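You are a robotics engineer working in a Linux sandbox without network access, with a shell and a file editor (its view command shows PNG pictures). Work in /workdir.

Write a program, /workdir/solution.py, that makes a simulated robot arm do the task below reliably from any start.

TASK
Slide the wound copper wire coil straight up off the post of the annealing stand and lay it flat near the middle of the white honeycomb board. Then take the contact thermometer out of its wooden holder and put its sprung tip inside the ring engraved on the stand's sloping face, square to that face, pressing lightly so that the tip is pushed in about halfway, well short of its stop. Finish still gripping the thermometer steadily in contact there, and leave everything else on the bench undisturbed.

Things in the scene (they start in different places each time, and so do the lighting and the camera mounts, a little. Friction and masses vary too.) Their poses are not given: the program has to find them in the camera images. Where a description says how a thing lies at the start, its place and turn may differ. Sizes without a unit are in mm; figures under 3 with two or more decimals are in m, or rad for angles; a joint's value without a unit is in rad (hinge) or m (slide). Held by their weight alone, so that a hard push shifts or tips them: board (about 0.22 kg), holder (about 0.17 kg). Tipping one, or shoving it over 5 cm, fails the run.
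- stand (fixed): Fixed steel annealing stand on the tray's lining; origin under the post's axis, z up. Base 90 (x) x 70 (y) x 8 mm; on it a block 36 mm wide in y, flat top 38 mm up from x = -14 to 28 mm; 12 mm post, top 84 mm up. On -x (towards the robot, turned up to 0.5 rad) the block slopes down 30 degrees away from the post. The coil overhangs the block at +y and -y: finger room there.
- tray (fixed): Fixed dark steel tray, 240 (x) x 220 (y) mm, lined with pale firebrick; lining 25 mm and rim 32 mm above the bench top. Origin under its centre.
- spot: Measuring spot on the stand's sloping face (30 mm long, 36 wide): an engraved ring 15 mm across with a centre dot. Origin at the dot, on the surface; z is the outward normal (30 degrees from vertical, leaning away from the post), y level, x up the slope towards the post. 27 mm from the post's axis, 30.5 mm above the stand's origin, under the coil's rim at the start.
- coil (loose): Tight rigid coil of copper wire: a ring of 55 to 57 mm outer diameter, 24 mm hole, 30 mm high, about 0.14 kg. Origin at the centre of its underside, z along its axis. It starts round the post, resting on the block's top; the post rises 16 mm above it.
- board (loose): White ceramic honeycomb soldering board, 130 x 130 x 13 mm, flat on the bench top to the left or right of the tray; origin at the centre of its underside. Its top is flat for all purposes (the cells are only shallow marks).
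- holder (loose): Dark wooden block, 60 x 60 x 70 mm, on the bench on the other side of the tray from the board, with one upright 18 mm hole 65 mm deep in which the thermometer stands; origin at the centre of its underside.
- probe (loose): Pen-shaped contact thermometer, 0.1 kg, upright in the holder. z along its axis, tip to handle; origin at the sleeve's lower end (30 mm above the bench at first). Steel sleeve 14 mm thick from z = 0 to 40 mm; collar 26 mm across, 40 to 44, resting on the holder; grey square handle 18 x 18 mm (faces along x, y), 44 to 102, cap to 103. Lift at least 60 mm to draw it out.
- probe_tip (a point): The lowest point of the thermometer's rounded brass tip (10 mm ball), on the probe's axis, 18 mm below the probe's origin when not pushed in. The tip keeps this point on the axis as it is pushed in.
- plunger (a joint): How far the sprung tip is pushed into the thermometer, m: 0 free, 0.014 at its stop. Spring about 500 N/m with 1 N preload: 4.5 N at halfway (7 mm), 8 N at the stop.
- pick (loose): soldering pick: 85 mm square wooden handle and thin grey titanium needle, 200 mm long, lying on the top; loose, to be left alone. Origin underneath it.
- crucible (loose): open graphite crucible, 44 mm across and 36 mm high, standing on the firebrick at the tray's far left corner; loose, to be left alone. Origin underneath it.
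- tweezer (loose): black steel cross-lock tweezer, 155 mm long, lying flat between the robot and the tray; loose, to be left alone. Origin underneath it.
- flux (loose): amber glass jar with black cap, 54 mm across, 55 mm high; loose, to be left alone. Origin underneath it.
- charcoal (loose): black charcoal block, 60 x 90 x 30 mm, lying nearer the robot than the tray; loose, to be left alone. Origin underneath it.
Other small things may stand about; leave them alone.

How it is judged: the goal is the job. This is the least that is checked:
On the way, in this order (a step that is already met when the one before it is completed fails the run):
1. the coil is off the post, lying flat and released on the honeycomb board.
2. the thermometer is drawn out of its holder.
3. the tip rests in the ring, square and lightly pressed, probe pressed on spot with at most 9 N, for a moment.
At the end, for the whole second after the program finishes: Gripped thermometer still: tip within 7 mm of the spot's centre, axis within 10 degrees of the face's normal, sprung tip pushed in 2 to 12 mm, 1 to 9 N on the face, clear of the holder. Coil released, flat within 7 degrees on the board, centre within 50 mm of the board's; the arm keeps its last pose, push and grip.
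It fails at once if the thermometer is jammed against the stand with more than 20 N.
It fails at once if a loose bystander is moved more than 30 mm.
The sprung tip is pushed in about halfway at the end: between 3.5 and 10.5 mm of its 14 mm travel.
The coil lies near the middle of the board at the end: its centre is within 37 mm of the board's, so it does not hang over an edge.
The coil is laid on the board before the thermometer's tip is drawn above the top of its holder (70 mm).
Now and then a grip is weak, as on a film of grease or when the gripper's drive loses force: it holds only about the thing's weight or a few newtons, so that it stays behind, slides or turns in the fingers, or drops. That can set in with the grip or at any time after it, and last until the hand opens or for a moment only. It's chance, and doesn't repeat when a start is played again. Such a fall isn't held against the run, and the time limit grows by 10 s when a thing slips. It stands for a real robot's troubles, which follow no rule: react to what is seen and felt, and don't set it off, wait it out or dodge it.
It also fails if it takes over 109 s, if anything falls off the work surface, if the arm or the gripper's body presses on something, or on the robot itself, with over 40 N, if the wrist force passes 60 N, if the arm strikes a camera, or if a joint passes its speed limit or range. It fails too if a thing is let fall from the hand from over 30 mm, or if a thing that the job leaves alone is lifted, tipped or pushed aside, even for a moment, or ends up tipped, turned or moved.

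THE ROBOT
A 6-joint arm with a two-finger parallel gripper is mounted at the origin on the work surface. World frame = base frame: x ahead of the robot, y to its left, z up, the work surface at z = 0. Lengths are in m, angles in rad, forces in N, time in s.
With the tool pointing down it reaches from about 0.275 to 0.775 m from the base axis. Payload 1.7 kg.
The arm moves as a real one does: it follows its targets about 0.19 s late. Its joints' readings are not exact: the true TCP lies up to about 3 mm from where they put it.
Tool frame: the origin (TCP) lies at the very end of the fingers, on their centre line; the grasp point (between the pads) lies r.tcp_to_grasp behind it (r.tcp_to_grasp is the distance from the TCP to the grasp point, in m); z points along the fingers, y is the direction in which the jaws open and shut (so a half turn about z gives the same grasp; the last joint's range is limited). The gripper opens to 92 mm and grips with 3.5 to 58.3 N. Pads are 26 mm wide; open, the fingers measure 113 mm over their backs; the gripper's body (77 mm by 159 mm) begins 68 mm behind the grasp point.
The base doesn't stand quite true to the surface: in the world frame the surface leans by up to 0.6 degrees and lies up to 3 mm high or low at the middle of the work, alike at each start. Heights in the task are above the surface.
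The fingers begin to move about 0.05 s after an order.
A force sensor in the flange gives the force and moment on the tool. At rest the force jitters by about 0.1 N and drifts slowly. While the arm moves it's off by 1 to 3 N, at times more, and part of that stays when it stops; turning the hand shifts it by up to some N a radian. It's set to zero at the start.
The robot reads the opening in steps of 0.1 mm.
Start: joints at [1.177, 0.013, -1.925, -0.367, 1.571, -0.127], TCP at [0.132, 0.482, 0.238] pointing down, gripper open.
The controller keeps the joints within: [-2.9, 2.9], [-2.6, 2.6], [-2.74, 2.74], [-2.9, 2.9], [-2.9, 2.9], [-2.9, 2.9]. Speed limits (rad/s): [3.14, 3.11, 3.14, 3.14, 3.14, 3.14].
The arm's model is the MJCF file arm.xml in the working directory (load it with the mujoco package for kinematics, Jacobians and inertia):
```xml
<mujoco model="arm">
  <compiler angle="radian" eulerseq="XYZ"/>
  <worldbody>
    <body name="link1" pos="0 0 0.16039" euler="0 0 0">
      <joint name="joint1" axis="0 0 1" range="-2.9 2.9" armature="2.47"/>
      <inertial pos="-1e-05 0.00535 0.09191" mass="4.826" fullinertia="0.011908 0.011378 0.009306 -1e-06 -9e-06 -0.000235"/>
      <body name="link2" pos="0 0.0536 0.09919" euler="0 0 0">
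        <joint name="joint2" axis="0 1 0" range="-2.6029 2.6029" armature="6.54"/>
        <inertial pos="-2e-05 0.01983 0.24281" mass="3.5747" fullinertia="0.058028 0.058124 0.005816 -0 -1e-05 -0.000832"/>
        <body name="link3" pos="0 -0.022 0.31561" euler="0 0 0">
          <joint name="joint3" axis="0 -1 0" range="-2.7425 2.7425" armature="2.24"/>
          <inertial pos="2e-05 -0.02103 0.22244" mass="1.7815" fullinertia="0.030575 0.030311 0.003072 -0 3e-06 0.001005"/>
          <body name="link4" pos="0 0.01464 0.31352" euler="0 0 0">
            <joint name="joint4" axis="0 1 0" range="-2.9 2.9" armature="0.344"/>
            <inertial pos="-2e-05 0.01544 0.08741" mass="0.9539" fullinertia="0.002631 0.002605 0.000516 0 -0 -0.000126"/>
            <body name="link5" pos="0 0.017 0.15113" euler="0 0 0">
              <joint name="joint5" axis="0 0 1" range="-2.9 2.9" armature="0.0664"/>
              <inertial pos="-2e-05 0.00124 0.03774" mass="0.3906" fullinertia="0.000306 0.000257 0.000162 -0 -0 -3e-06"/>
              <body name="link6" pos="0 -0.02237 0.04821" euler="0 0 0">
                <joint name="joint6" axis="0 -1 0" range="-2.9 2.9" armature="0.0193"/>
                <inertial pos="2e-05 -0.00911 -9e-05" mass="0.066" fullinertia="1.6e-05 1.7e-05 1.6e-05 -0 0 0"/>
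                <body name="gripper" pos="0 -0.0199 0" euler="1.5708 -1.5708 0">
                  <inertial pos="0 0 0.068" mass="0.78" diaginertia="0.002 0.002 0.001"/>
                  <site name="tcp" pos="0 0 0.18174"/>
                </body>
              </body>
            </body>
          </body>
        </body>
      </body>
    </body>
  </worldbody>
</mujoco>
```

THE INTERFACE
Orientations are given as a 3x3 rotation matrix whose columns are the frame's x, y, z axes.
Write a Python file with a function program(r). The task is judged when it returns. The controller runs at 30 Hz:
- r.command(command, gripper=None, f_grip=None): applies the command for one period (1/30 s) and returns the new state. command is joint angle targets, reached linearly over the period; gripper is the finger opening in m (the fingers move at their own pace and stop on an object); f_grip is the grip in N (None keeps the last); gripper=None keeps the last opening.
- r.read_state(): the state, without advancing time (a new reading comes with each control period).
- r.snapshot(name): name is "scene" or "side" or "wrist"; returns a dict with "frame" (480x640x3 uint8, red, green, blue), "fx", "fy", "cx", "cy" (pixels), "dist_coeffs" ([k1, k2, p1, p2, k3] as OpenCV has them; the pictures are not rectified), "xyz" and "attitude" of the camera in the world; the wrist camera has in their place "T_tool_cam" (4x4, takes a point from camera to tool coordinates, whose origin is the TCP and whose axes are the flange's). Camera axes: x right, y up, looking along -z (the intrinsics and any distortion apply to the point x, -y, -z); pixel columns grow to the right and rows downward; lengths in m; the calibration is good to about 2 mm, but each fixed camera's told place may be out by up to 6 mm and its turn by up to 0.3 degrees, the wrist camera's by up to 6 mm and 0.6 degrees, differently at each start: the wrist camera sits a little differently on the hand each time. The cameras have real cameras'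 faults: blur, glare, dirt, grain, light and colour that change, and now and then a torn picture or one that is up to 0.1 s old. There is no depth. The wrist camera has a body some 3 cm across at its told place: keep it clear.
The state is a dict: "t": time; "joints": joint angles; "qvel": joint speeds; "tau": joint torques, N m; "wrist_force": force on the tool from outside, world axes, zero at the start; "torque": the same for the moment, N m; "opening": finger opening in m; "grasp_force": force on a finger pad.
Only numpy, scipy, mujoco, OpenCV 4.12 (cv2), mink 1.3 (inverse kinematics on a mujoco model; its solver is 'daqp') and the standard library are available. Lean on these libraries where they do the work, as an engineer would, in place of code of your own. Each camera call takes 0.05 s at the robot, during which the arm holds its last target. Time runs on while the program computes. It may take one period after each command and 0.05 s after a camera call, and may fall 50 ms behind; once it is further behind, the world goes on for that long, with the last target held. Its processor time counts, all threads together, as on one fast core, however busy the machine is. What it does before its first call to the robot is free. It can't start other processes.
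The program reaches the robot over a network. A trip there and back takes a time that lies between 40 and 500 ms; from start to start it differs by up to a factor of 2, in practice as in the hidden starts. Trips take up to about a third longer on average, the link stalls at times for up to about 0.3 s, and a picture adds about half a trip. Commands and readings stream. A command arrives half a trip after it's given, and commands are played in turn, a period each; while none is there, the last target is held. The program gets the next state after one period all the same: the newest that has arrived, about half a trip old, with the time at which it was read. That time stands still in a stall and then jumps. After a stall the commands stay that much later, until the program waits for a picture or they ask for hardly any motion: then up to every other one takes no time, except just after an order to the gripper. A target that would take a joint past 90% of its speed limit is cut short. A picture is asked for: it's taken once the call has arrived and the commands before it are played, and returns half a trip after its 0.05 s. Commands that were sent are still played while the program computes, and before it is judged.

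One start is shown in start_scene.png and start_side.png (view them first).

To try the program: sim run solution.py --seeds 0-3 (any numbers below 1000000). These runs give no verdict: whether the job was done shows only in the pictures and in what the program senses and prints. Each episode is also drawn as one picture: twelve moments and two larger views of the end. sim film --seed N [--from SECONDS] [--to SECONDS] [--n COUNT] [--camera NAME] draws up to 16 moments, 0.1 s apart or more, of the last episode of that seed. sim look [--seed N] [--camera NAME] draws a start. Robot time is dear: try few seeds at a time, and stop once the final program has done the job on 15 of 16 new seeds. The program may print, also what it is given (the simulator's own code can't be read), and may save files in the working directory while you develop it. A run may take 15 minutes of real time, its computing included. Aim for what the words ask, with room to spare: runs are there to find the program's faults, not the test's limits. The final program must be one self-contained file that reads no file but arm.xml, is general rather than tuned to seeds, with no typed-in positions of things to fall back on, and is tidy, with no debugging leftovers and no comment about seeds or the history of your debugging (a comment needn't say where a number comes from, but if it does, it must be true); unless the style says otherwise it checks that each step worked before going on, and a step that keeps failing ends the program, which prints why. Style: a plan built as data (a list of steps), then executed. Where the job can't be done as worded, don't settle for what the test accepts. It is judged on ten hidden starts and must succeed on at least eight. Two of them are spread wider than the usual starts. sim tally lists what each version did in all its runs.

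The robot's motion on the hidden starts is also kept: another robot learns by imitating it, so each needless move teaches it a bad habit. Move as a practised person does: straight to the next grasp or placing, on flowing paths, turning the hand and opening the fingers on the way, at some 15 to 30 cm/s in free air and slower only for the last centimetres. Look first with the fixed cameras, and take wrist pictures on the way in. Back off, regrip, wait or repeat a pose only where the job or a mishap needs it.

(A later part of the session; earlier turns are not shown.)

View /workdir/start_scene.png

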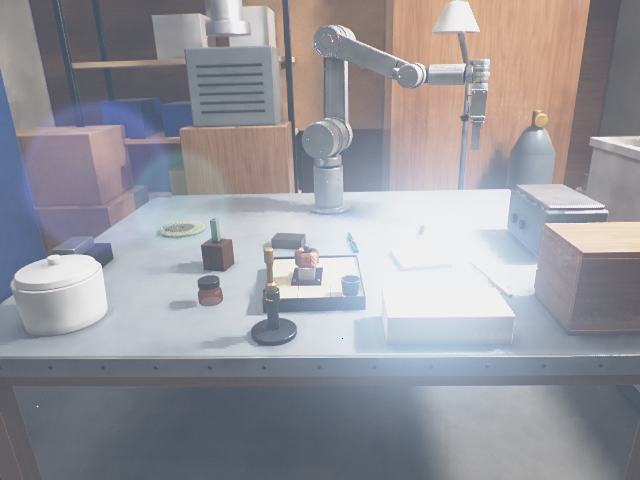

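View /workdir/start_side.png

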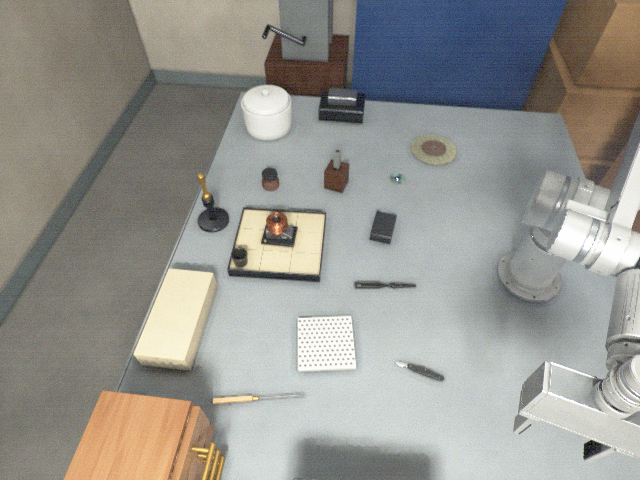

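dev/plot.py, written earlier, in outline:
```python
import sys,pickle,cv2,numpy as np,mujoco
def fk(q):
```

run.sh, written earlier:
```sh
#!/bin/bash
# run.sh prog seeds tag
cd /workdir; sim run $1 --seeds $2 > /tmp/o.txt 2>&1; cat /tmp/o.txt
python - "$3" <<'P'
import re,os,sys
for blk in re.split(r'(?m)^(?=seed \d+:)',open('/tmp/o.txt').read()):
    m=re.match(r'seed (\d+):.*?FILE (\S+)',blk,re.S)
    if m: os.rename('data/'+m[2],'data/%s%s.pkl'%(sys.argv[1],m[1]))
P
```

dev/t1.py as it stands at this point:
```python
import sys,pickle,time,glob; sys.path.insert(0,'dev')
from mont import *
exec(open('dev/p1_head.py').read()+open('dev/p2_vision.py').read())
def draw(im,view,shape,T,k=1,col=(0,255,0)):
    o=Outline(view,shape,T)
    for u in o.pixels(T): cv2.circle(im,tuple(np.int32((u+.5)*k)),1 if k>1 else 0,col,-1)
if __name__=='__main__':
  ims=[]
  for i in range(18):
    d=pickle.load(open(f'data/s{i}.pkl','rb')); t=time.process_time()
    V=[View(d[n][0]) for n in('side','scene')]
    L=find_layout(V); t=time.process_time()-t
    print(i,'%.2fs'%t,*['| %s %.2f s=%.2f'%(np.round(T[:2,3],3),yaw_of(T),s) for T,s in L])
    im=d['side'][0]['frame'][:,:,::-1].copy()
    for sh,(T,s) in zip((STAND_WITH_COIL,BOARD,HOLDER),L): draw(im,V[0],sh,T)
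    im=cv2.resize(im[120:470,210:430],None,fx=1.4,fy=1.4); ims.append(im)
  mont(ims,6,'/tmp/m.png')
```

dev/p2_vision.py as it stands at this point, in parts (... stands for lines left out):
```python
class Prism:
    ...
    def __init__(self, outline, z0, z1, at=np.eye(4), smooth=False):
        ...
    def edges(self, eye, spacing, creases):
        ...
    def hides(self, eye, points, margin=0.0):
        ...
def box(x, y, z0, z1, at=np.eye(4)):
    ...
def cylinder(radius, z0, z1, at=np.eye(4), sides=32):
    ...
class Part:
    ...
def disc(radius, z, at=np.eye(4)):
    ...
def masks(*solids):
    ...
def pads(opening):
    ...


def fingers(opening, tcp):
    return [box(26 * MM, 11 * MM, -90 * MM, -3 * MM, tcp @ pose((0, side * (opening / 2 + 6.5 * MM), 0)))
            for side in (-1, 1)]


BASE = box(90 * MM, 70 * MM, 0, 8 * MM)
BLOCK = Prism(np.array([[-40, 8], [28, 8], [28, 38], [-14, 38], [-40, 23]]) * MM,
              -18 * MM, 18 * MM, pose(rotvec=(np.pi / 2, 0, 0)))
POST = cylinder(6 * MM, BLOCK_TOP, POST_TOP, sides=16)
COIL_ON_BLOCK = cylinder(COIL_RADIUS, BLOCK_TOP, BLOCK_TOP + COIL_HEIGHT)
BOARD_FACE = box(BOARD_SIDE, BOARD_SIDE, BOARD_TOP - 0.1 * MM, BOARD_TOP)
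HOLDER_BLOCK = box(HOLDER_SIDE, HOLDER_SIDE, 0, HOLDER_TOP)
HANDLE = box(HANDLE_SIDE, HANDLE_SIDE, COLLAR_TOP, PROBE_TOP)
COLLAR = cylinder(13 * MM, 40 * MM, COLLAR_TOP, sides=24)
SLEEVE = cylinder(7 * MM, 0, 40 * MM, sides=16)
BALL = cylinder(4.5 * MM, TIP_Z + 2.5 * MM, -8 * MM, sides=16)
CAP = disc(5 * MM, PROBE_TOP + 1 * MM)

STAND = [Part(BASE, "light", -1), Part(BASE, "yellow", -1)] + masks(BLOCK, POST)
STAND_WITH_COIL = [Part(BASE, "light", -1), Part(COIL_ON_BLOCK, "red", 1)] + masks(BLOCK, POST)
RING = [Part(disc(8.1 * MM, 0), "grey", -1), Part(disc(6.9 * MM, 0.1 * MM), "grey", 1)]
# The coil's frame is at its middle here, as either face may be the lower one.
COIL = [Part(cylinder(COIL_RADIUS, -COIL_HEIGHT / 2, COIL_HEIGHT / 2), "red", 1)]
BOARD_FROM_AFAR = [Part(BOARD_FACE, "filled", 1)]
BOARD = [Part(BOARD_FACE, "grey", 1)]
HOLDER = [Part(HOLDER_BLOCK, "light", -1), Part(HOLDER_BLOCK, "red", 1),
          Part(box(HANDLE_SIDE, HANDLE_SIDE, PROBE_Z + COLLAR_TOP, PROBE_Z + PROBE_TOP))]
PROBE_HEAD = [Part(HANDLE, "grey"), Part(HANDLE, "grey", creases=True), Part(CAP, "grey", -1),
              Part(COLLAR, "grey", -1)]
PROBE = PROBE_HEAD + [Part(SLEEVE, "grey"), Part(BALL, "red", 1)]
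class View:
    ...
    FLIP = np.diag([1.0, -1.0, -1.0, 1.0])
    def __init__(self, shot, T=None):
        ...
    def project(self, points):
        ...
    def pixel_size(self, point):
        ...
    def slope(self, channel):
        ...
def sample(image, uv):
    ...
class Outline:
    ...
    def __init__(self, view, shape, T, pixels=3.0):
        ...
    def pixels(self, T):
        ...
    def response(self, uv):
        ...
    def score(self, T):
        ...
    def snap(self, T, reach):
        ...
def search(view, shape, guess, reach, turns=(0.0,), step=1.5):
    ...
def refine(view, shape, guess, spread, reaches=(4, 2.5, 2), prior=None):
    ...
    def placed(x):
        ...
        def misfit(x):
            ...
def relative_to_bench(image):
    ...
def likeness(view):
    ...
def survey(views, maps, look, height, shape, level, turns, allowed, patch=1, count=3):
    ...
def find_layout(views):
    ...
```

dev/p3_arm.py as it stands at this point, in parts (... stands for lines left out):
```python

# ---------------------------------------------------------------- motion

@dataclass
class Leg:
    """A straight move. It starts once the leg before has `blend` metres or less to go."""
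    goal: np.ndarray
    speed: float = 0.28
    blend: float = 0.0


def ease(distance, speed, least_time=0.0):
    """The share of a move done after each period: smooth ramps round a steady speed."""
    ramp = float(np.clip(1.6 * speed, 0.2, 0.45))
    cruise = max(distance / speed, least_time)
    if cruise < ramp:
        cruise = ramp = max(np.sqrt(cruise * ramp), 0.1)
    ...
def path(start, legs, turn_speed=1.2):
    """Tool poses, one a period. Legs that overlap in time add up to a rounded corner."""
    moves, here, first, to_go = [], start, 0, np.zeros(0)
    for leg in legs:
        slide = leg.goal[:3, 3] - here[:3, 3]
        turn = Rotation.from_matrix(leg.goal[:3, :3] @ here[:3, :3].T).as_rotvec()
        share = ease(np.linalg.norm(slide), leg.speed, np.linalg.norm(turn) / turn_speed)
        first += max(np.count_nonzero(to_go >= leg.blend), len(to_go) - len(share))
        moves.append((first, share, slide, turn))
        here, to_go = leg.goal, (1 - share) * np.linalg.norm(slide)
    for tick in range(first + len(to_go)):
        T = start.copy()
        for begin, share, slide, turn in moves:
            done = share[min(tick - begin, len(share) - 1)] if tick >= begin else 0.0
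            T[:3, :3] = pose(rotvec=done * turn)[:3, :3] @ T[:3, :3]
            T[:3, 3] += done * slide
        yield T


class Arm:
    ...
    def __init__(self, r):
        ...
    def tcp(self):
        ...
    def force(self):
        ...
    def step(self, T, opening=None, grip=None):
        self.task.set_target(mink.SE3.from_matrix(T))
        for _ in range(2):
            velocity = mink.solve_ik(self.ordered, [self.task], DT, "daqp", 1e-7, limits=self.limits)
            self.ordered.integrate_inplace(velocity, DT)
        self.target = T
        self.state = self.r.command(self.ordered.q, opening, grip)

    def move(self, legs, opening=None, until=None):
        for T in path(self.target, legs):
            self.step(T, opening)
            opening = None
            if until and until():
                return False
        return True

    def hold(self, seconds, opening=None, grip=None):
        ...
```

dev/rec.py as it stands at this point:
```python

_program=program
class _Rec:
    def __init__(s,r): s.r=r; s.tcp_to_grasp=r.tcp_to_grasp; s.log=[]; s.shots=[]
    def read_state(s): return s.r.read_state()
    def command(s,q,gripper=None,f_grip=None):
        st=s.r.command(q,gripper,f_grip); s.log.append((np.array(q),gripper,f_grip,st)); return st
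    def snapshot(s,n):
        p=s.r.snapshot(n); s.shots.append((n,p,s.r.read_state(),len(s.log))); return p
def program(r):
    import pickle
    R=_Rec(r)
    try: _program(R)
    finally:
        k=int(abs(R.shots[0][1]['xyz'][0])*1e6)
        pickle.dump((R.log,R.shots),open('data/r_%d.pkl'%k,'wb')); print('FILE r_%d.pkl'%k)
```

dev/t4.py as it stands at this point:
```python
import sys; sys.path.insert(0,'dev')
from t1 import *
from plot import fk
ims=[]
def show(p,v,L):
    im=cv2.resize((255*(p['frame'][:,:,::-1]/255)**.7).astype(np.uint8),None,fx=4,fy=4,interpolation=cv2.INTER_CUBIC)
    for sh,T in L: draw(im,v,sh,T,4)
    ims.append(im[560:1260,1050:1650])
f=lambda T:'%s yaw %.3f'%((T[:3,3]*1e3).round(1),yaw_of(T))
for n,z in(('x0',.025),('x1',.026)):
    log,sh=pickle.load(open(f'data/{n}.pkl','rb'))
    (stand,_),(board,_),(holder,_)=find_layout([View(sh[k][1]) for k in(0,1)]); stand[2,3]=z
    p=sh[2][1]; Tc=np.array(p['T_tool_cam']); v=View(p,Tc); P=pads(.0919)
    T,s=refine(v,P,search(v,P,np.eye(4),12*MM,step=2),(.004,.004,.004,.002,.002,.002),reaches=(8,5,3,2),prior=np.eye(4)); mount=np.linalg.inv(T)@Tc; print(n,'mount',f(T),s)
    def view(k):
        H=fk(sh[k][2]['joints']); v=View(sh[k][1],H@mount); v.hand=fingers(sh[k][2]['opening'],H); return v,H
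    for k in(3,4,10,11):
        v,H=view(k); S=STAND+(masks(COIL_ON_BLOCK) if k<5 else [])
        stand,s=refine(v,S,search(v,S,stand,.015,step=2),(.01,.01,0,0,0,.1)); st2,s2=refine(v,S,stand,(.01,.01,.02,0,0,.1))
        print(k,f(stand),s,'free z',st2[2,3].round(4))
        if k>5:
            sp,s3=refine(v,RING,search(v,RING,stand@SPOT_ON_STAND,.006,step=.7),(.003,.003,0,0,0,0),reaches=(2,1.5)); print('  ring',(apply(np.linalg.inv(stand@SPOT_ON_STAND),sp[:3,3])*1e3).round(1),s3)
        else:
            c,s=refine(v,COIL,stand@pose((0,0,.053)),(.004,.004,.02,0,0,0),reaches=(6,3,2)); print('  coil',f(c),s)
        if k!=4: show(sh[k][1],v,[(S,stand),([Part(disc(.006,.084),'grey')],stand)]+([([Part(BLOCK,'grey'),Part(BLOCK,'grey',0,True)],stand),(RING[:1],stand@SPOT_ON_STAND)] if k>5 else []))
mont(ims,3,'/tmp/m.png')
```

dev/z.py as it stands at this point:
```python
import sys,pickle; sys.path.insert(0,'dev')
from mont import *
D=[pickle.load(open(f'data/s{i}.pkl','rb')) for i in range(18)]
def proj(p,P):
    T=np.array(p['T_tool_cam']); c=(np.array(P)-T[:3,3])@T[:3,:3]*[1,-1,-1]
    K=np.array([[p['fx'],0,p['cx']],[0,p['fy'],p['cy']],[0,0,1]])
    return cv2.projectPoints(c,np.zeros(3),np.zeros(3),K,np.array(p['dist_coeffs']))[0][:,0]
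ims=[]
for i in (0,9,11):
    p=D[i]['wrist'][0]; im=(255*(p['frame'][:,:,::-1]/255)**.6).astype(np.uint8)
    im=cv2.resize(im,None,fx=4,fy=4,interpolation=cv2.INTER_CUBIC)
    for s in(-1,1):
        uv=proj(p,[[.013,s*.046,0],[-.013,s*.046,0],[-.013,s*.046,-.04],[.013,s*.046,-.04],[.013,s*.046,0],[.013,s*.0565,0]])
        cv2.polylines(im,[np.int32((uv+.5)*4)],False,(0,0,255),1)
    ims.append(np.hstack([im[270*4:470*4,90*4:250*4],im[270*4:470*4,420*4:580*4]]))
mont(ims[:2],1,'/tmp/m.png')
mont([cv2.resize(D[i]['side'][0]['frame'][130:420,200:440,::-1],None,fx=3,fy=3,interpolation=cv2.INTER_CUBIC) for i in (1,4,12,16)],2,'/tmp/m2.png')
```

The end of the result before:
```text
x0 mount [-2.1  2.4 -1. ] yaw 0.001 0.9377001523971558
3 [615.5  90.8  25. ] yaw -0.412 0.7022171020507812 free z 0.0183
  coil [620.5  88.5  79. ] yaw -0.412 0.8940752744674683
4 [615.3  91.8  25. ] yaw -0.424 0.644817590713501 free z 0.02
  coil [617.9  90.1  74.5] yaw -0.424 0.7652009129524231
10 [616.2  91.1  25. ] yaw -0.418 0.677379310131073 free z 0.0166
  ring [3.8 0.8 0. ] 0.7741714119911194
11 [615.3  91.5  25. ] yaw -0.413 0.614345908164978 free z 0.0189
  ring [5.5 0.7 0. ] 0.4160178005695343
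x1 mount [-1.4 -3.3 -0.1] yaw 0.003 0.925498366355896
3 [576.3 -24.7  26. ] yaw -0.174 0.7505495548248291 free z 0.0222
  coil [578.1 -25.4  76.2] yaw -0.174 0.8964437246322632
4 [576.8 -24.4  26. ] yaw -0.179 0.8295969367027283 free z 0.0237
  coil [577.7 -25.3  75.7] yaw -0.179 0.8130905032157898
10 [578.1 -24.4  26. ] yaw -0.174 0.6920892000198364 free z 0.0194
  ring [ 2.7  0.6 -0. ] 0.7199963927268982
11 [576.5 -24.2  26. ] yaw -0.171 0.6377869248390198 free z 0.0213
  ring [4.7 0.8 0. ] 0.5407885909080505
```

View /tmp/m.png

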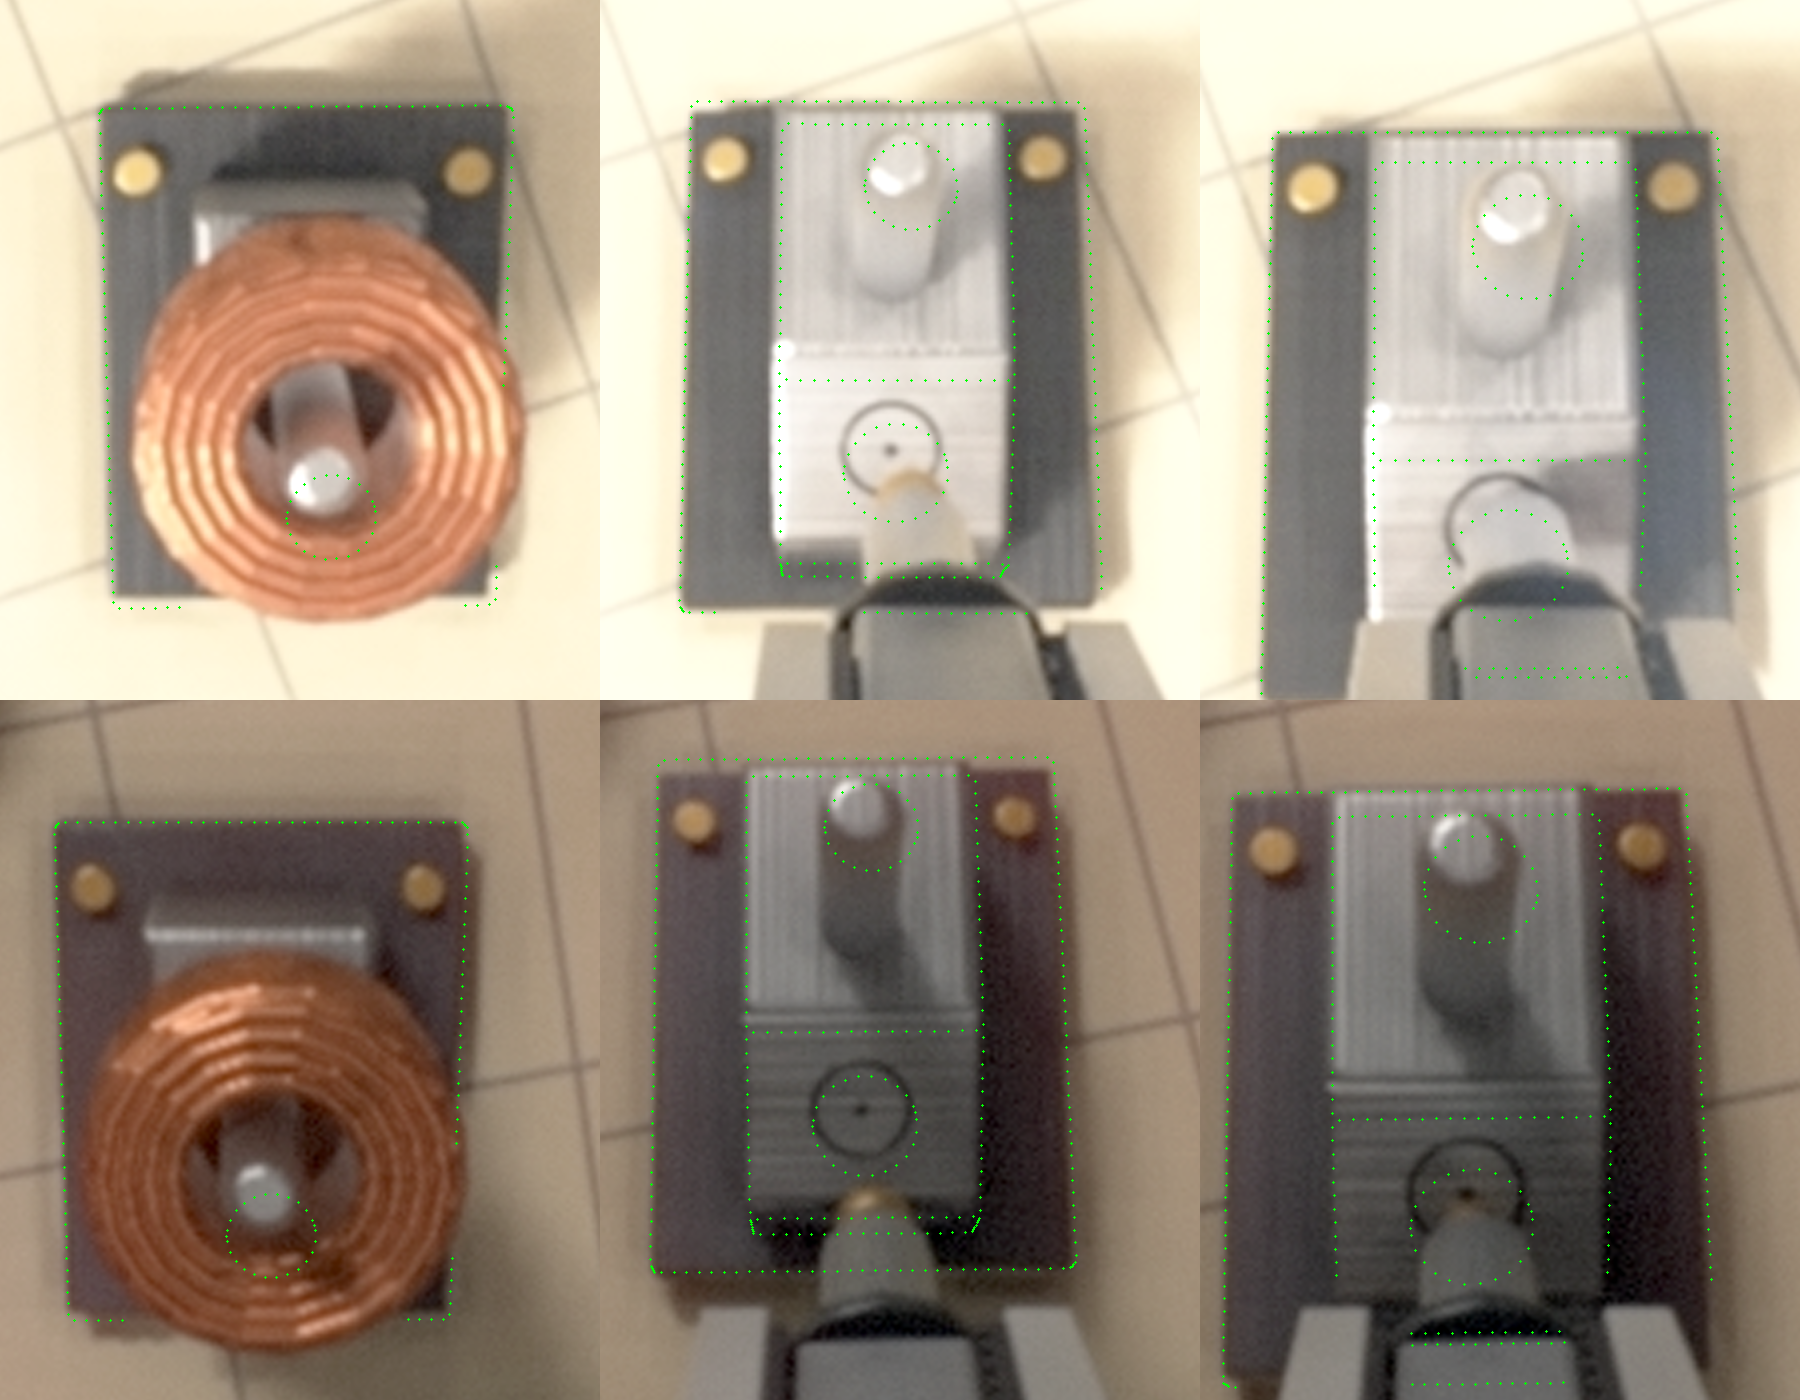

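```bash
cd /workdir; python - <<'E'
s=open('dev/p2_vision.py').read()
s=s.replace("BASE = box(90 * MM, 70 * MM, 0, 8 * MM)","BASE = box(89 * MM, 69 * MM, 0, 8 * MM, pose((-3.3 * MM, 0, 0)))")
s=s.replace('''RING = [Part(disc(8.1 * MM, 0), "grey", -1), Part(disc(6.9 * MM, 0.1 * MM), "grey", 1)]''','''RING = [Part(disc(8.0 * MM, 0), "grey", -1), Part(disc(6.5 * MM, 0), "grey", 1)]''')
open('dev/p2_vision.py','w').write(s)

s=open('dev/p3_arm.py').read()
s=s.replace('''    """A straight move. It starts once the leg before has `blend` metres or less to go."""''','''    """A straight move. It starts, with its order to the fingers if it has one, once the leg
    before has `blend` metres or less to go."""''')
s=s.replace("    blend: float = 0.0\n","    blend: float = 0.0\n    opening: float = None\n")
s=s.replace('"""Tool poses, one a period. Legs','"""Tool poses and finger orders, one a period. Legs')
s=s.replace("moves, here, first, to_go = [], start, 0, np.zeros(0)","moves, orders, here, first, to_go = [], {}, start, 0, np.zeros(0)")
s=s.replace("        moves.append((first, share, slide, turn))\n","        moves.append((first, share, slide, turn))\n        if leg.opening is not None:\n            orders[first] = leg.opening\n")
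s=s.replace("        yield T\n","        yield T, orders.get(tick)\n")
a=s.index("    def move(self")
s=s[:a]+'''    def move(self, legs, until=None):
        """Follow the legs; False if `until` cut the move short."""
        for T, opening in path(self.target, legs):
            self.step(T, opening)
            if until and until():
                return False
        return True

    def hold(self, seconds, opening=None, grip=None):
        """Stay put; returns the mean force over the time."""
        forces = []
        for _ in range(round(seconds / DT)):
            self.step(self.target, opening, grip)
            opening = grip = None
            forces.append(self.force())
        return np.mean(forces, axis=0)

    def behind(self):
        return np.linalg.norm(self.target[:3, 3] - self.tcp()[:3, 3])

    def creep(self, direction, limit, speed, lead, until):
        """Feel along a line until something is felt; False if nothing is within `limit`.

        The orders never run more than `lead` ahead of the readings, so that the overshoot is
        the same however slow the link is.
        """
        start, gone = self.target, 0.0
        for _ in range(round(12 / DT)):
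            if until():
                return True
            reached = (self.tcp()[:3, 3] - start[:3, 3]) @ direction
            if reached > limit - 0.5 * MM:
                break
            gone = min(limit, gone + np.clip(4 * (reached + lead - gone), 0, speed) * DT)
            self.step(shifted(start, gone * direction))
        return False

    def close(self, opening, grip):
        """Close the fingers and return the width at which they stop."""
        self.hold(0.2, opening, grip)
        for _ in range(round(2 / DT)):
            if self.state["grasp_force"] > 0.6 * grip or self.state["opening"] < opening + 1 * MM:
                break
            self.step(self.target)
        return self.state["opening"]

'''
open('dev/p3_arm.py','w').write(s)
E
cat > dev/p4_job.py <<'E'

# ---------------------------------------------------------------- the job

OPEN = 92 * MM
COIL_GRIP, PROBE_GRIP = 16.0, 25.0
COIL_SHUT, PROBE_SHUT = 44 * MM, 8 * MM
COIL_VIEW, PROBE_VIEW = 0.165, 0.185
COIL_IN_HAND = hand_down((0, 0, -7.5 * MM), 0)
PROBE_IN_HAND = hand_down((0, 0, COLLAR_TOP + 6 * MM), 0)
STANDOFF = 45 * MM


class Mishap(Exception):
    """A step's check has failed."""


def require(condition, reason):
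    if not condition:
        raise Mishap(reason)


def at_height(T, z):
    return shifted(T, (0, 0, z - T[2, 3]))


def tilt_between(a, b):
    return np.arccos(np.clip(a @ b, -1, 1))


class Job:
    """What is known about the bench and the hand, and the steps that act on it."""

    def __init__(self, r):
        self.r, self.arm = r, Arm(r)
        self.mount = self.stand = self.board = self.holder = self.coil = self.probe = None
        self.in_hand = None

    # -- looking

    def look(self, settle=0.3):
        """A wrist picture with the arm at rest, and the tool's pose in it."""
        self.arm.hold(settle)
        shot = self.r.snapshot("wrist")
        self.arm.state = self.r.read_state()
        tcp = self.arm.tcp()
        view = View(shot, tcp @ self.mount)
        view.hand = fingers(self.arm.state["opening"], tcp)
        return view, tcp

    def measure(self, find, what, settle=0.3):
        """The result of find(view, tcp), with fresh pictures while it gives None."""
        for attempt in range(3):
            found = find(*self.look(settle if attempt == 0 else DT))
            if found is not None:
                return found
        raise Mishap(f"the wrist camera cannot make out {what}")

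    def survey_bench(self):
        found = find_layout([View(self.r.snapshot(name)) for name in ("side", "scene")])
        for name, (_, score) in zip(("stand", "board", "holder"), found):
            require(score > 0.45, f"the fixed cameras cannot make out the {name}")
        self.stand, self.board, self.holder = (T for T, _ in found)

    def measure_mount(self):
        shot = self.r.snapshot("wrist")
        told = np.array(shot["T_tool_cam"])
        view, shape = View(shot, told), pads(self.r.read_state()["opening"])
        T = search(view, shape, np.eye(4), 12 * MM, step=2)
        T, score = refine(view, shape, T, (4 * MM,) * 3 + (0.002,) * 3, (8, 5, 3, 2), np.eye(4))
        require(score > 0.7, "the wrist camera cannot make out the finger pads")
        self.mount = np.linalg.inv(T) @ told

    # -- the coil

    def travel(self, goal, opening=None):
        """Rise clear of whatever stands near, and go over to a goal that is clear itself."""
        here = self.arm.target
        rise = goal[2, 3] - 20 * MM - here[2, 3]
        legs = [Leg(shifted(here, rise * UP))] if rise > 10 * MM else []
        self.arm.move(legs + [Leg(goal, blend=max(10 * MM, rise - 70 * MM), opening=opening)])

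    def sight_coil(self):
        def find(view, _):
            shape = STAND + masks(COIL_ON_BLOCK)
            stand = search(view, STAND_WITH_COIL, self.stand, 24 * MM, (-0.15, 0, 0.15), step=2.5)
            stand, seen = refine(view, shape, stand, (0.01, 0.01, 0, 0, 0, 0.1), (6, 3, 2))
            coil = stand @ pose((0, 0, BLOCK_TOP + COIL_HEIGHT / 2))
            coil, round_ = refine(view, COIL, search(view, COIL, coil, 7 * MM),
                                  (4 * MM, 4 * MM, 1 * MM, 0, 0, 0))
            return (stand, coil) if seen > 0.4 and round_ > 0.45 else None

        self.travel(hand_down((*self.stand[:2, 3], COIL_VIEW), yaw_of(self.stand)), OPEN)
        self.stand, self.coil = self.measure(find, "the coil on its post")
        self.in_hand = COIL_IN_HAND

    def reach_down(self, goal):
        """Bring the open hand down round a thing, giving way if the fingers meet something."""
        arm, start = self.arm, self.arm.target
        rest = arm.force()[2]
        legs = [Leg(shifted(goal, 15 * MM * UP), 0.2), Leg(goal, 0.07, blend=8 * MM)]
        if not arm.move(legs, until=lambda: arm.force()[2] > rest + 10):
            arm.move([Leg(start, 0.2)])
            raise Mishap("the fingers met something on the way down")
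        arm.hold(0.15)

    def grip_coil(self):
        self.reach_down(self.coil @ np.linalg.inv(self.in_hand))
        width = self.arm.close(COIL_SHUT, COIL_GRIP)
        require(self.holds_coil(), f"the fingers closed to {width / MM:.0f} mm, not on the coil")

    def holds_coil(self):
        return abs(self.arm.state["opening"] - 2 * COIL_RADIUS) < 5 * MM

    def coil_over_board(self, height):
        """The tool pose that holds the coil level, `height` above the board's middle."""
        centre = self.board[:3, 3] + (BOARD_TOP + height + COIL_HEIGHT / 2) * UP
        return upright(centre, self.laying_yaw) @ np.linalg.inv(self.in_hand)

    def carry_coil(self):
        here = self.arm.target
        self.laying_yaw = yaw_of(self.coil)
        clear = self.stand[2, 3] + POST_TOP + COIL_HEIGHT
        over = self.coil_over_board(20 * MM)
        legs = [Leg(at_height(here, clear + 20 * MM), 0.15),
                Leg(at_height(over, clear - 10 * MM), blend=20 * MM),
                Leg(over, 0.2, blend=60 * MM)]
        require(self.arm.move(legs, until=lambda: not self.holds_coil()), "the coil slipped out")

    def lay_coil(self):
        def find(view, tcp):
            require(self.holds_coil(), "the coil slipped out")
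            held = tcp @ self.in_hand
            slides = [held @ pose((0, 0, -k * 6 * MM)) for k in range(4)]
            guess = max(slides, key=lambda T: Outline(view, COIL, T).score(T))
            coil, _ = refine(view, COIL, guess, (2 * MM, 1 * MM, 8 * MM, 0, 0, 0), (6, 3, 2), held)
            view.hand.append(cylinder(COIL_RADIUS, -COIL_HEIGHT / 2, COIL_HEIGHT / 2, coil))
            board = search(view, BOARD, self.board, 25 * MM, (-0.06, 0, 0.06), step=2.5)
            board, seen = refine(view, BOARD, board, (0.01, 0.01, 4 * MM, 0, 0, 0.1), (8, 4, 2))
            return (board, np.linalg.inv(tcp) @ coil) if seen > 0.45 else None

        arm = self.arm
        self.board, self.in_hand = self.measure(find, "the board")
        rest = arm.force()[2]

        def landed():
            return arm.force()[2] > rest + 3

        touch = [] 
        if arm.move([Leg(self.coil_over_board(2.5 * MM), 0.06)], landed):
            arm.creep(-UP, 12 * MM, 0.012, 2.5 * MM, lambda: landed() or not self.holds_coil())
        require(landed() or not self.holds_coil(), "the coil did not meet the board")
        arm.step(at_height(arm.target, arm.tcp()[2, 3] + 0.5 * MM))
        arm.hold(0.1)
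        arm.hold(0.1, 76 * MM)

    def check_coil_laid(self):
        def find(view, _):
            middle = self.board @ pose((0, 0, BOARD_TOP + COIL_HEIGHT / 2))
            coil, seen = refine(view, COIL, search(view, COIL, middle, 20 * MM, step=3),
                                (0.01, 0.01, 2 * MM, 0, 0, 0), (6, 3, 2))
            off = coil[:3, 3] - middle[:3, 3]
            return coil if seen > 0.5 and np.hypot(*off[:2]) < 22 * MM and abs(off[2]) < 6 * MM else None

        self.coil = self.measure(find, "the coil flat on the board's middle", settle=0.15)

    # -- the thermometer

    def sight_probe(self):
        def find(view, _):
            holder = search(view, HOLDER, self.holder, 24 * MM, (-0.15, 0, 0.15), step=2.5)
            holder, seen = refine(view, HOLDER, holder, (0.01, 0.01, 1 * MM, 0, 0, 0.1), (6, 3, 2))
            probe = search(view, PROBE_HEAD, holder @ pose((0, 0, PROBE_Z)), 3 * MM,
                           np.arange(-0.75, 0.8, 0.125))
            probe, head = refine(view, PROBE_HEAD, probe, (2 * MM, 2 * MM, 0, 0, 0, 0.1))
            return (holder, probe) if seen > 0.4 and head > 0.3 else None

        yaw = nearest_turn(yaw_of(self.holder), yaw_of(self.stand), np.pi / 2)
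        self.travel(hand_down((*self.holder[:2, 3], PROBE_VIEW), yaw), 50 * MM)
        self.holder, probe = self.measure(find, "the thermometer in its holder")
        self.probe = upright(probe[:3, 3], nearest_turn(yaw_of(probe), yaw, np.pi / 2))
        self.in_hand = PROBE_IN_HAND

    def holds_probe(self):
        return abs(self.arm.state["opening"] - HANDLE_SIDE) < 3 * MM

    def grip_probe(self):
        self.reach_down(self.probe @ np.linalg.inv(self.in_hand))
        width = self.arm.close(PROBE_SHUT, PROBE_GRIP)
        require(self.holds_probe(), f"the fingers closed to {width / MM:.0f} mm, not on the handle")
        self.spot = self.stand @ SPOT_ON_STAND

    def tip_over_spot(self, height):
        """The tool pose that holds the thermometer square, its free tip `height` off the spot."""
        return self.spot @ pose((0, 0, height - TIP_Z)) @ np.linalg.inv(self.in_hand)

    def bring_probe(self):
        legs = [Leg(shifted(self.arm.target, 0.125 * UP), 0.18),
                Leg(self.tip_over_spot(STANDOFF + 45 * MM), blend=20 * MM),
                Leg(self.tip_over_spot(STANDOFF), 0.15, blend=45 * MM)]
        require(self.arm.move(legs, until=lambda: not self.holds_probe()),
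                "the thermometer slipped out")

    def probe_in_hand(self, view, tcp):
        """The thermometer's pose in the tool frame, or None if it cannot be made out."""
        require(self.holds_probe(), "the thermometer slipped out")
        probe, seen = refine(view, PROBE, tcp @ self.in_hand,
                             (3 * MM, 0.3 * MM, 5 * MM, 0.003, 0.05, 0), (8, 4, 2, 2))
        view.hand += [cylinder(13 * MM, 40 * MM, PROBE_TOP, probe), cylinder(7 * MM, -4 * MM, 40 * MM, probe)]
        return np.linalg.inv(tcp) @ probe if seen > 0.4 else None

    def aim_probe(self):
        def find(view, tcp):
            in_hand = self.probe_in_hand(view, tcp)
            stand, _ = refine(view, STAND, self.stand, (4 * MM, 4 * MM, 0, 0, 0, 0.01), (8, 4, 2))
            spot = search(view, RING, stand @ SPOT_ON_STAND, 5 * MM, step=0.7)
            spot, seen = refine(view, RING, spot, (2 * MM, 2 * MM, 0, 0, 0, 0), (2, 1.5))
            return (in_hand, spot) if in_hand is not None and seen > 0.35 else None

        self.in_hand, self.spot = self.measure(find, "the thermometer and the ring")

    def press_probe(self):
        arm, normal = self.arm, self.spot[:3, 2]
        free = [arm.force() @ normal]
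        wanted = PRELOAD + SPRING * HALFWAY

        def push():
            return arm.force() @ normal - np.median(free[-15:])

        def touching():
            if push() < 1.2 and len(free) < 60:
                free.append(arm.force() @ normal)
            return push() > 2.0

        arm.move([Leg(self.tip_over_spot(20 * MM), 0.1), Leg(self.tip_over_spot(3 * MM), 0.04, 8 * MM)], lambda: touching() and push() > 4)
        require(arm.creep(-normal, 22 * MM, 0.012, 5 * MM, touching), "the tip did not meet the face")
        for _ in range(8):
            ahead = (arm.tcp()[:3, 3] - arm.target[:3, 3]) @ normal
            arm.move([Leg(shifted(arm.target, -((wanted - push()) / SPRING - ahead) * normal), 0.015)])
            arm.hold(0.6)
            force = arm.hold(0.3) @ normal - np.median(free[-15:])
            print(force)
            if abs(force - wanted) < 0.7:
                break
        view, tcp = self.look(DT)
        self.probe_in_hand(view, tcp)


def program(r):
    job = Job(r)
    for step in (job.survey_bench, job.measure_mount, job.sight_coil, job.grip_coil, job.carry_coil,
                 job.lay_coil, job.check_coil_laid, job.sight_probe, job.grip_probe, job.bring_probe,
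                 job.aim_probe, job.press_probe):
        try:
            step()
        except Mishap as e:
            print("MISHAP", step.__name__, e); job.arm.hold(1); [r.snapshot(n) for n in ("wrist","side","scene")]; return
E
cat > dev/rec.py <<'E'

_program=program; _refine=refine; _fits=[]; _R=[None]
def refine(view,shape,*a,**k):
    T,s=_refine(view,shape,*a,**k)
    name=next((n for n,v in globals().items() if v is shape),'stand' if shape[0].solid is BASE else 'pads')
    _fits.append((len(_R[0].shots)-1,name,T,s,view.T)); return T,s
class _Rec:
    def __init__(s,r): s.r=r; s.tcp_to_grasp=r.tcp_to_grasp; s.log=[]; s.shots=[]
    def read_state(s): return s.r.read_state()
    def command(s,q,gripper=None,f_grip=None):
        st=s.r.command(q,gripper,f_grip); s.log.append((np.array(q),gripper,f_grip,st)); return st
    def snapshot(s,n):
        p=s.r.snapshot(n); s.shots.append((n,p,s.r.read_state(),len(s.log))); return p
def program(r):
    import pickle
    R=_R[0]=_Rec(r)
    try: _program(R)
    finally:
        k=int(abs(R.shots[0][1]['xyz'][0])*1e6)
        pickle.dump((R.log,R.shots,_fits),open('data/r_%d.pkl'%k,'wb')); print('FILE r_%d.pkl'%k)
E
cat > dev/rep.py <<'E'
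import sys; sys.path.insert(0,'dev')
from t1 import *
from plot import fk
def report(n,verbose=True):
    log,sh,fits=pickle.load(open(f'data/{n}.pkl','rb')); ims={}
    print('==',n)
    for k,name,T,s,C in fits:
        if sh[k][0]!='wrist': continue
        H=fk(sh[k][2]['joints']); G=np.linalg.inv(H)@T
        if verbose: print(' %2d t=%.1f %-10s %s yaw %.2f s=%.2f'%(k,sh[k][2]['t'],name,(T[:3,3]*1e3).round(1),yaw_of(T),s), ('tool %s tilt %.1f'%((G[:3,3]*1e3).round(1),np.degrees(np.arctan2(G[0,2],-G[2,2]))) if name in('COIL','PROBE') else ''))
        if name=='pads': continue
        v=View(sh[k][1],C@View.FLIP); v.hand=fingers(sh[k][2]['opening'],H)
        if k not in ims: ims[k]=cv2.resize((255*(sh[k][1]['frame'][:,:,::-1]/255)**.7).astype(np.uint8),None,fx=2,fy=2,interpolation=cv2.INTER_CUBIC)
        shape=globals().get(name,STAND+masks(COIL_ON_BLOCK))
        for u in Outline(v,shape,T,5).pixels(T): cv2.circle(ims[k],tuple(np.int32((u+.5)*2)),1,(0,255,0),-1)
    return [cv2.resize(i[220:900,460:900],None,fx=.72,fy=.72,interpolation=cv2.INTER_AREA) for i in ims.values()]
if __name__=='__main__':
    R=[report(n) for n in sys.argv[1:]]; c=max(map(len,R)); 
    mont(sum([r+[r[0]*0]*(c-len(r)) for r in R],[]),c if len(R)>1 else min(c,6),'/tmp/m.png')
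E
sed -i 's/log,shots=pickle.load(\(.*\))$/log,shots=pickle.load(\1)[:2]/' dev/plot.py dev/shots.py
cat > dev/build.sh <<'E'
cd /workdir; cat dev/p1_head.py dev/p2_vision.py dev/p3_arm.py dev/p4_job.py > solution.py; cat solution.py dev/rec.py > dev/x.py
E
sh dev/build.sh; dev/run.sh dev/x.py 2-5 a; python dev/rep.py a2 a3 a4 a5
```

View /tmp/m.png

```text
seed 2: ran (12.37 s, 0.12 s of it while the program computed)
  peaks (forces smoothed over 0.04 s; joint_speed as a share of its limit): {'wrist_N': 1.75, 'joint_speed': 0.22}
  printed:
    MISHAP carry_coil the coil slipped out
    FILE r_467640.pkl
seed 3: ran (27.02 s, 0.24 s of it while the program computed)
  peaks (forces smoothed over 0.04 s; joint_speed as a share of its limit): {'wrist_N': 7.41, 'joint_speed': 0.41}
  printed:
    4.071234754824184
    FILE r_450730.pkl
seed 4: ran (23.86 s, 0.15 s of it while the program computed)
  peaks (forces smoothed over 0.04 s; joint_speed as a share of its limit): {'wrist_N': 7.47, 'joint_speed': 0.22}
  printed:
    MISHAP bring_probe the thermometer slipped out
    FILE r_485840.pkl
seed 5: ran (10.84 s, 0.2 s of it while the program computed)
  peaks (forces smoothed over 0.04 s; joint_speed as a share of its limit): {'wrist_N': 2.59, 'joint_speed': 0.19}
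  printed:
    MISHAP carry_coil the coil slipped out
    FILE r_452818.pkl
seed 2 drawn, picture: /workdir/pics/film_24_2.png
seed 3 drawn, picture: /workdir/pics/film_24_3.png
seed 4 drawn, picture: /workdir/pics/film_24_4.png
seed 5 drawn, picture: /workdir/pics/film_24_5.png
4 run
== a2
  2 t=1.7 pads       [-3.4  1.6  1.5] yaw 0.00 s=0.92 
  3 t=5.5 stand      [535.4 -41.8  25. ] yaw -0.14 s=0.79 
  3 t=5.5 COIL       [534.9 -42.3  78.2] yaw -0.14 s=0.89 tool [-5.3  8.4 87.3] tilt 0.1
== a3
  2 t=1.1 pads       [ 1.5  0.8 -1.6] yaw 0.00 s=0.90 
  3 t=4.7 stand      [536.7 -50.9  25. ] yaw 0.42 s=0.70 
  3 t=4.7 COIL       [538.  -52.2  79.6] yaw 0.42 s=0.92 tool [ 0.5 -0.4 86.1] tilt 0.1
  4 t=9.2 COIL       [ 493.5 -351.9   43.9] yaw 0.42 s=0.85 tool [-3.2  0.2 -1.9] tilt 0.0
  4 t=9.2 BOARD      [ 494.4 -352.2    3.6] yaw -0.24 s=0.97 
  5 t=12.8 COIL       [ 496.4 -352.7   29.2] yaw -0.24 s=0.92 tool [-1.7  1.3 -4.5] tilt -0.0
  6 t=16.6 HOLDER     [452.8 249.2  -3.9] yaw 0.04 s=0.71 
  6 t=16.6 PROBE_HEAD [453.5 249.6  26.1] yaw -0.17 s=0.74 
  7 t=21.5 PROBE      [484.1 -75.  108.5] yaw 0.42 s=0.71 tool [-0.5  0.3 52.6] tilt -1.0
  7 t=21.5 STAND      [539.  -50.2  25. ] yaw 0.43 s=0.79 
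  7 t=21.5 RING       [514.1 -61.3  55.3] yaw 0.43 s=0.73 
  8 t=25.6 PROBE      [510.4 -62.9  61.9] yaw 0.43 s=0.77 tool [-0.7  0.3 53.4] tilt -1.2
== a4
  2 t=1.4 pads       [2.2 0.8 5.3] yaw 0.00 s=0.92 
  3 t=5.1 stand      [645.4  -9.7  25. ] yaw -0.33 s=0.51 
  3 t=5.1 COIL       [648.5  -9.   80.6] yaw -0.33 s=0.89 tool [ 7.  -0.  85.3] tilt 0.1
  4 t=9.8 COIL       [ 538.  -247.1   41.2] yaw -0.33 s=0.81 tool [-3.6  0.6 -0.3] tilt 0.0
  4 t=9.8 BOARD      [ 544.5 -253.7    1.1] yaw 0.07 s=0.95 
  5 t=13.5 COIL       [ 547.3 -254.6   29.3] yaw 0.07 s=0.93 tool [-1.1  0.4 -3.2] tilt 0.0
  6 t=17.3 HOLDER     [573.9 328.4  -4.7] yaw -0.30 s=0.57 
  6 t=17.3 PROBE_HEAD [574.3 327.7  25.3] yaw -0.43 s=0.72 
== a5
  2 t=1.5 pads       [4.7 2.  3.6] yaw 0.00 s=0.87 
  3 t=4.8 stand      [583.1 115.3  25. ] yaw -0.40 s=0.54 
  3 t=4.8 COIL       [585.1 118.6  80.2] yaw -0.40 s=0.90 tool [ 2.9  1.1 85.4] tilt 0.1
```

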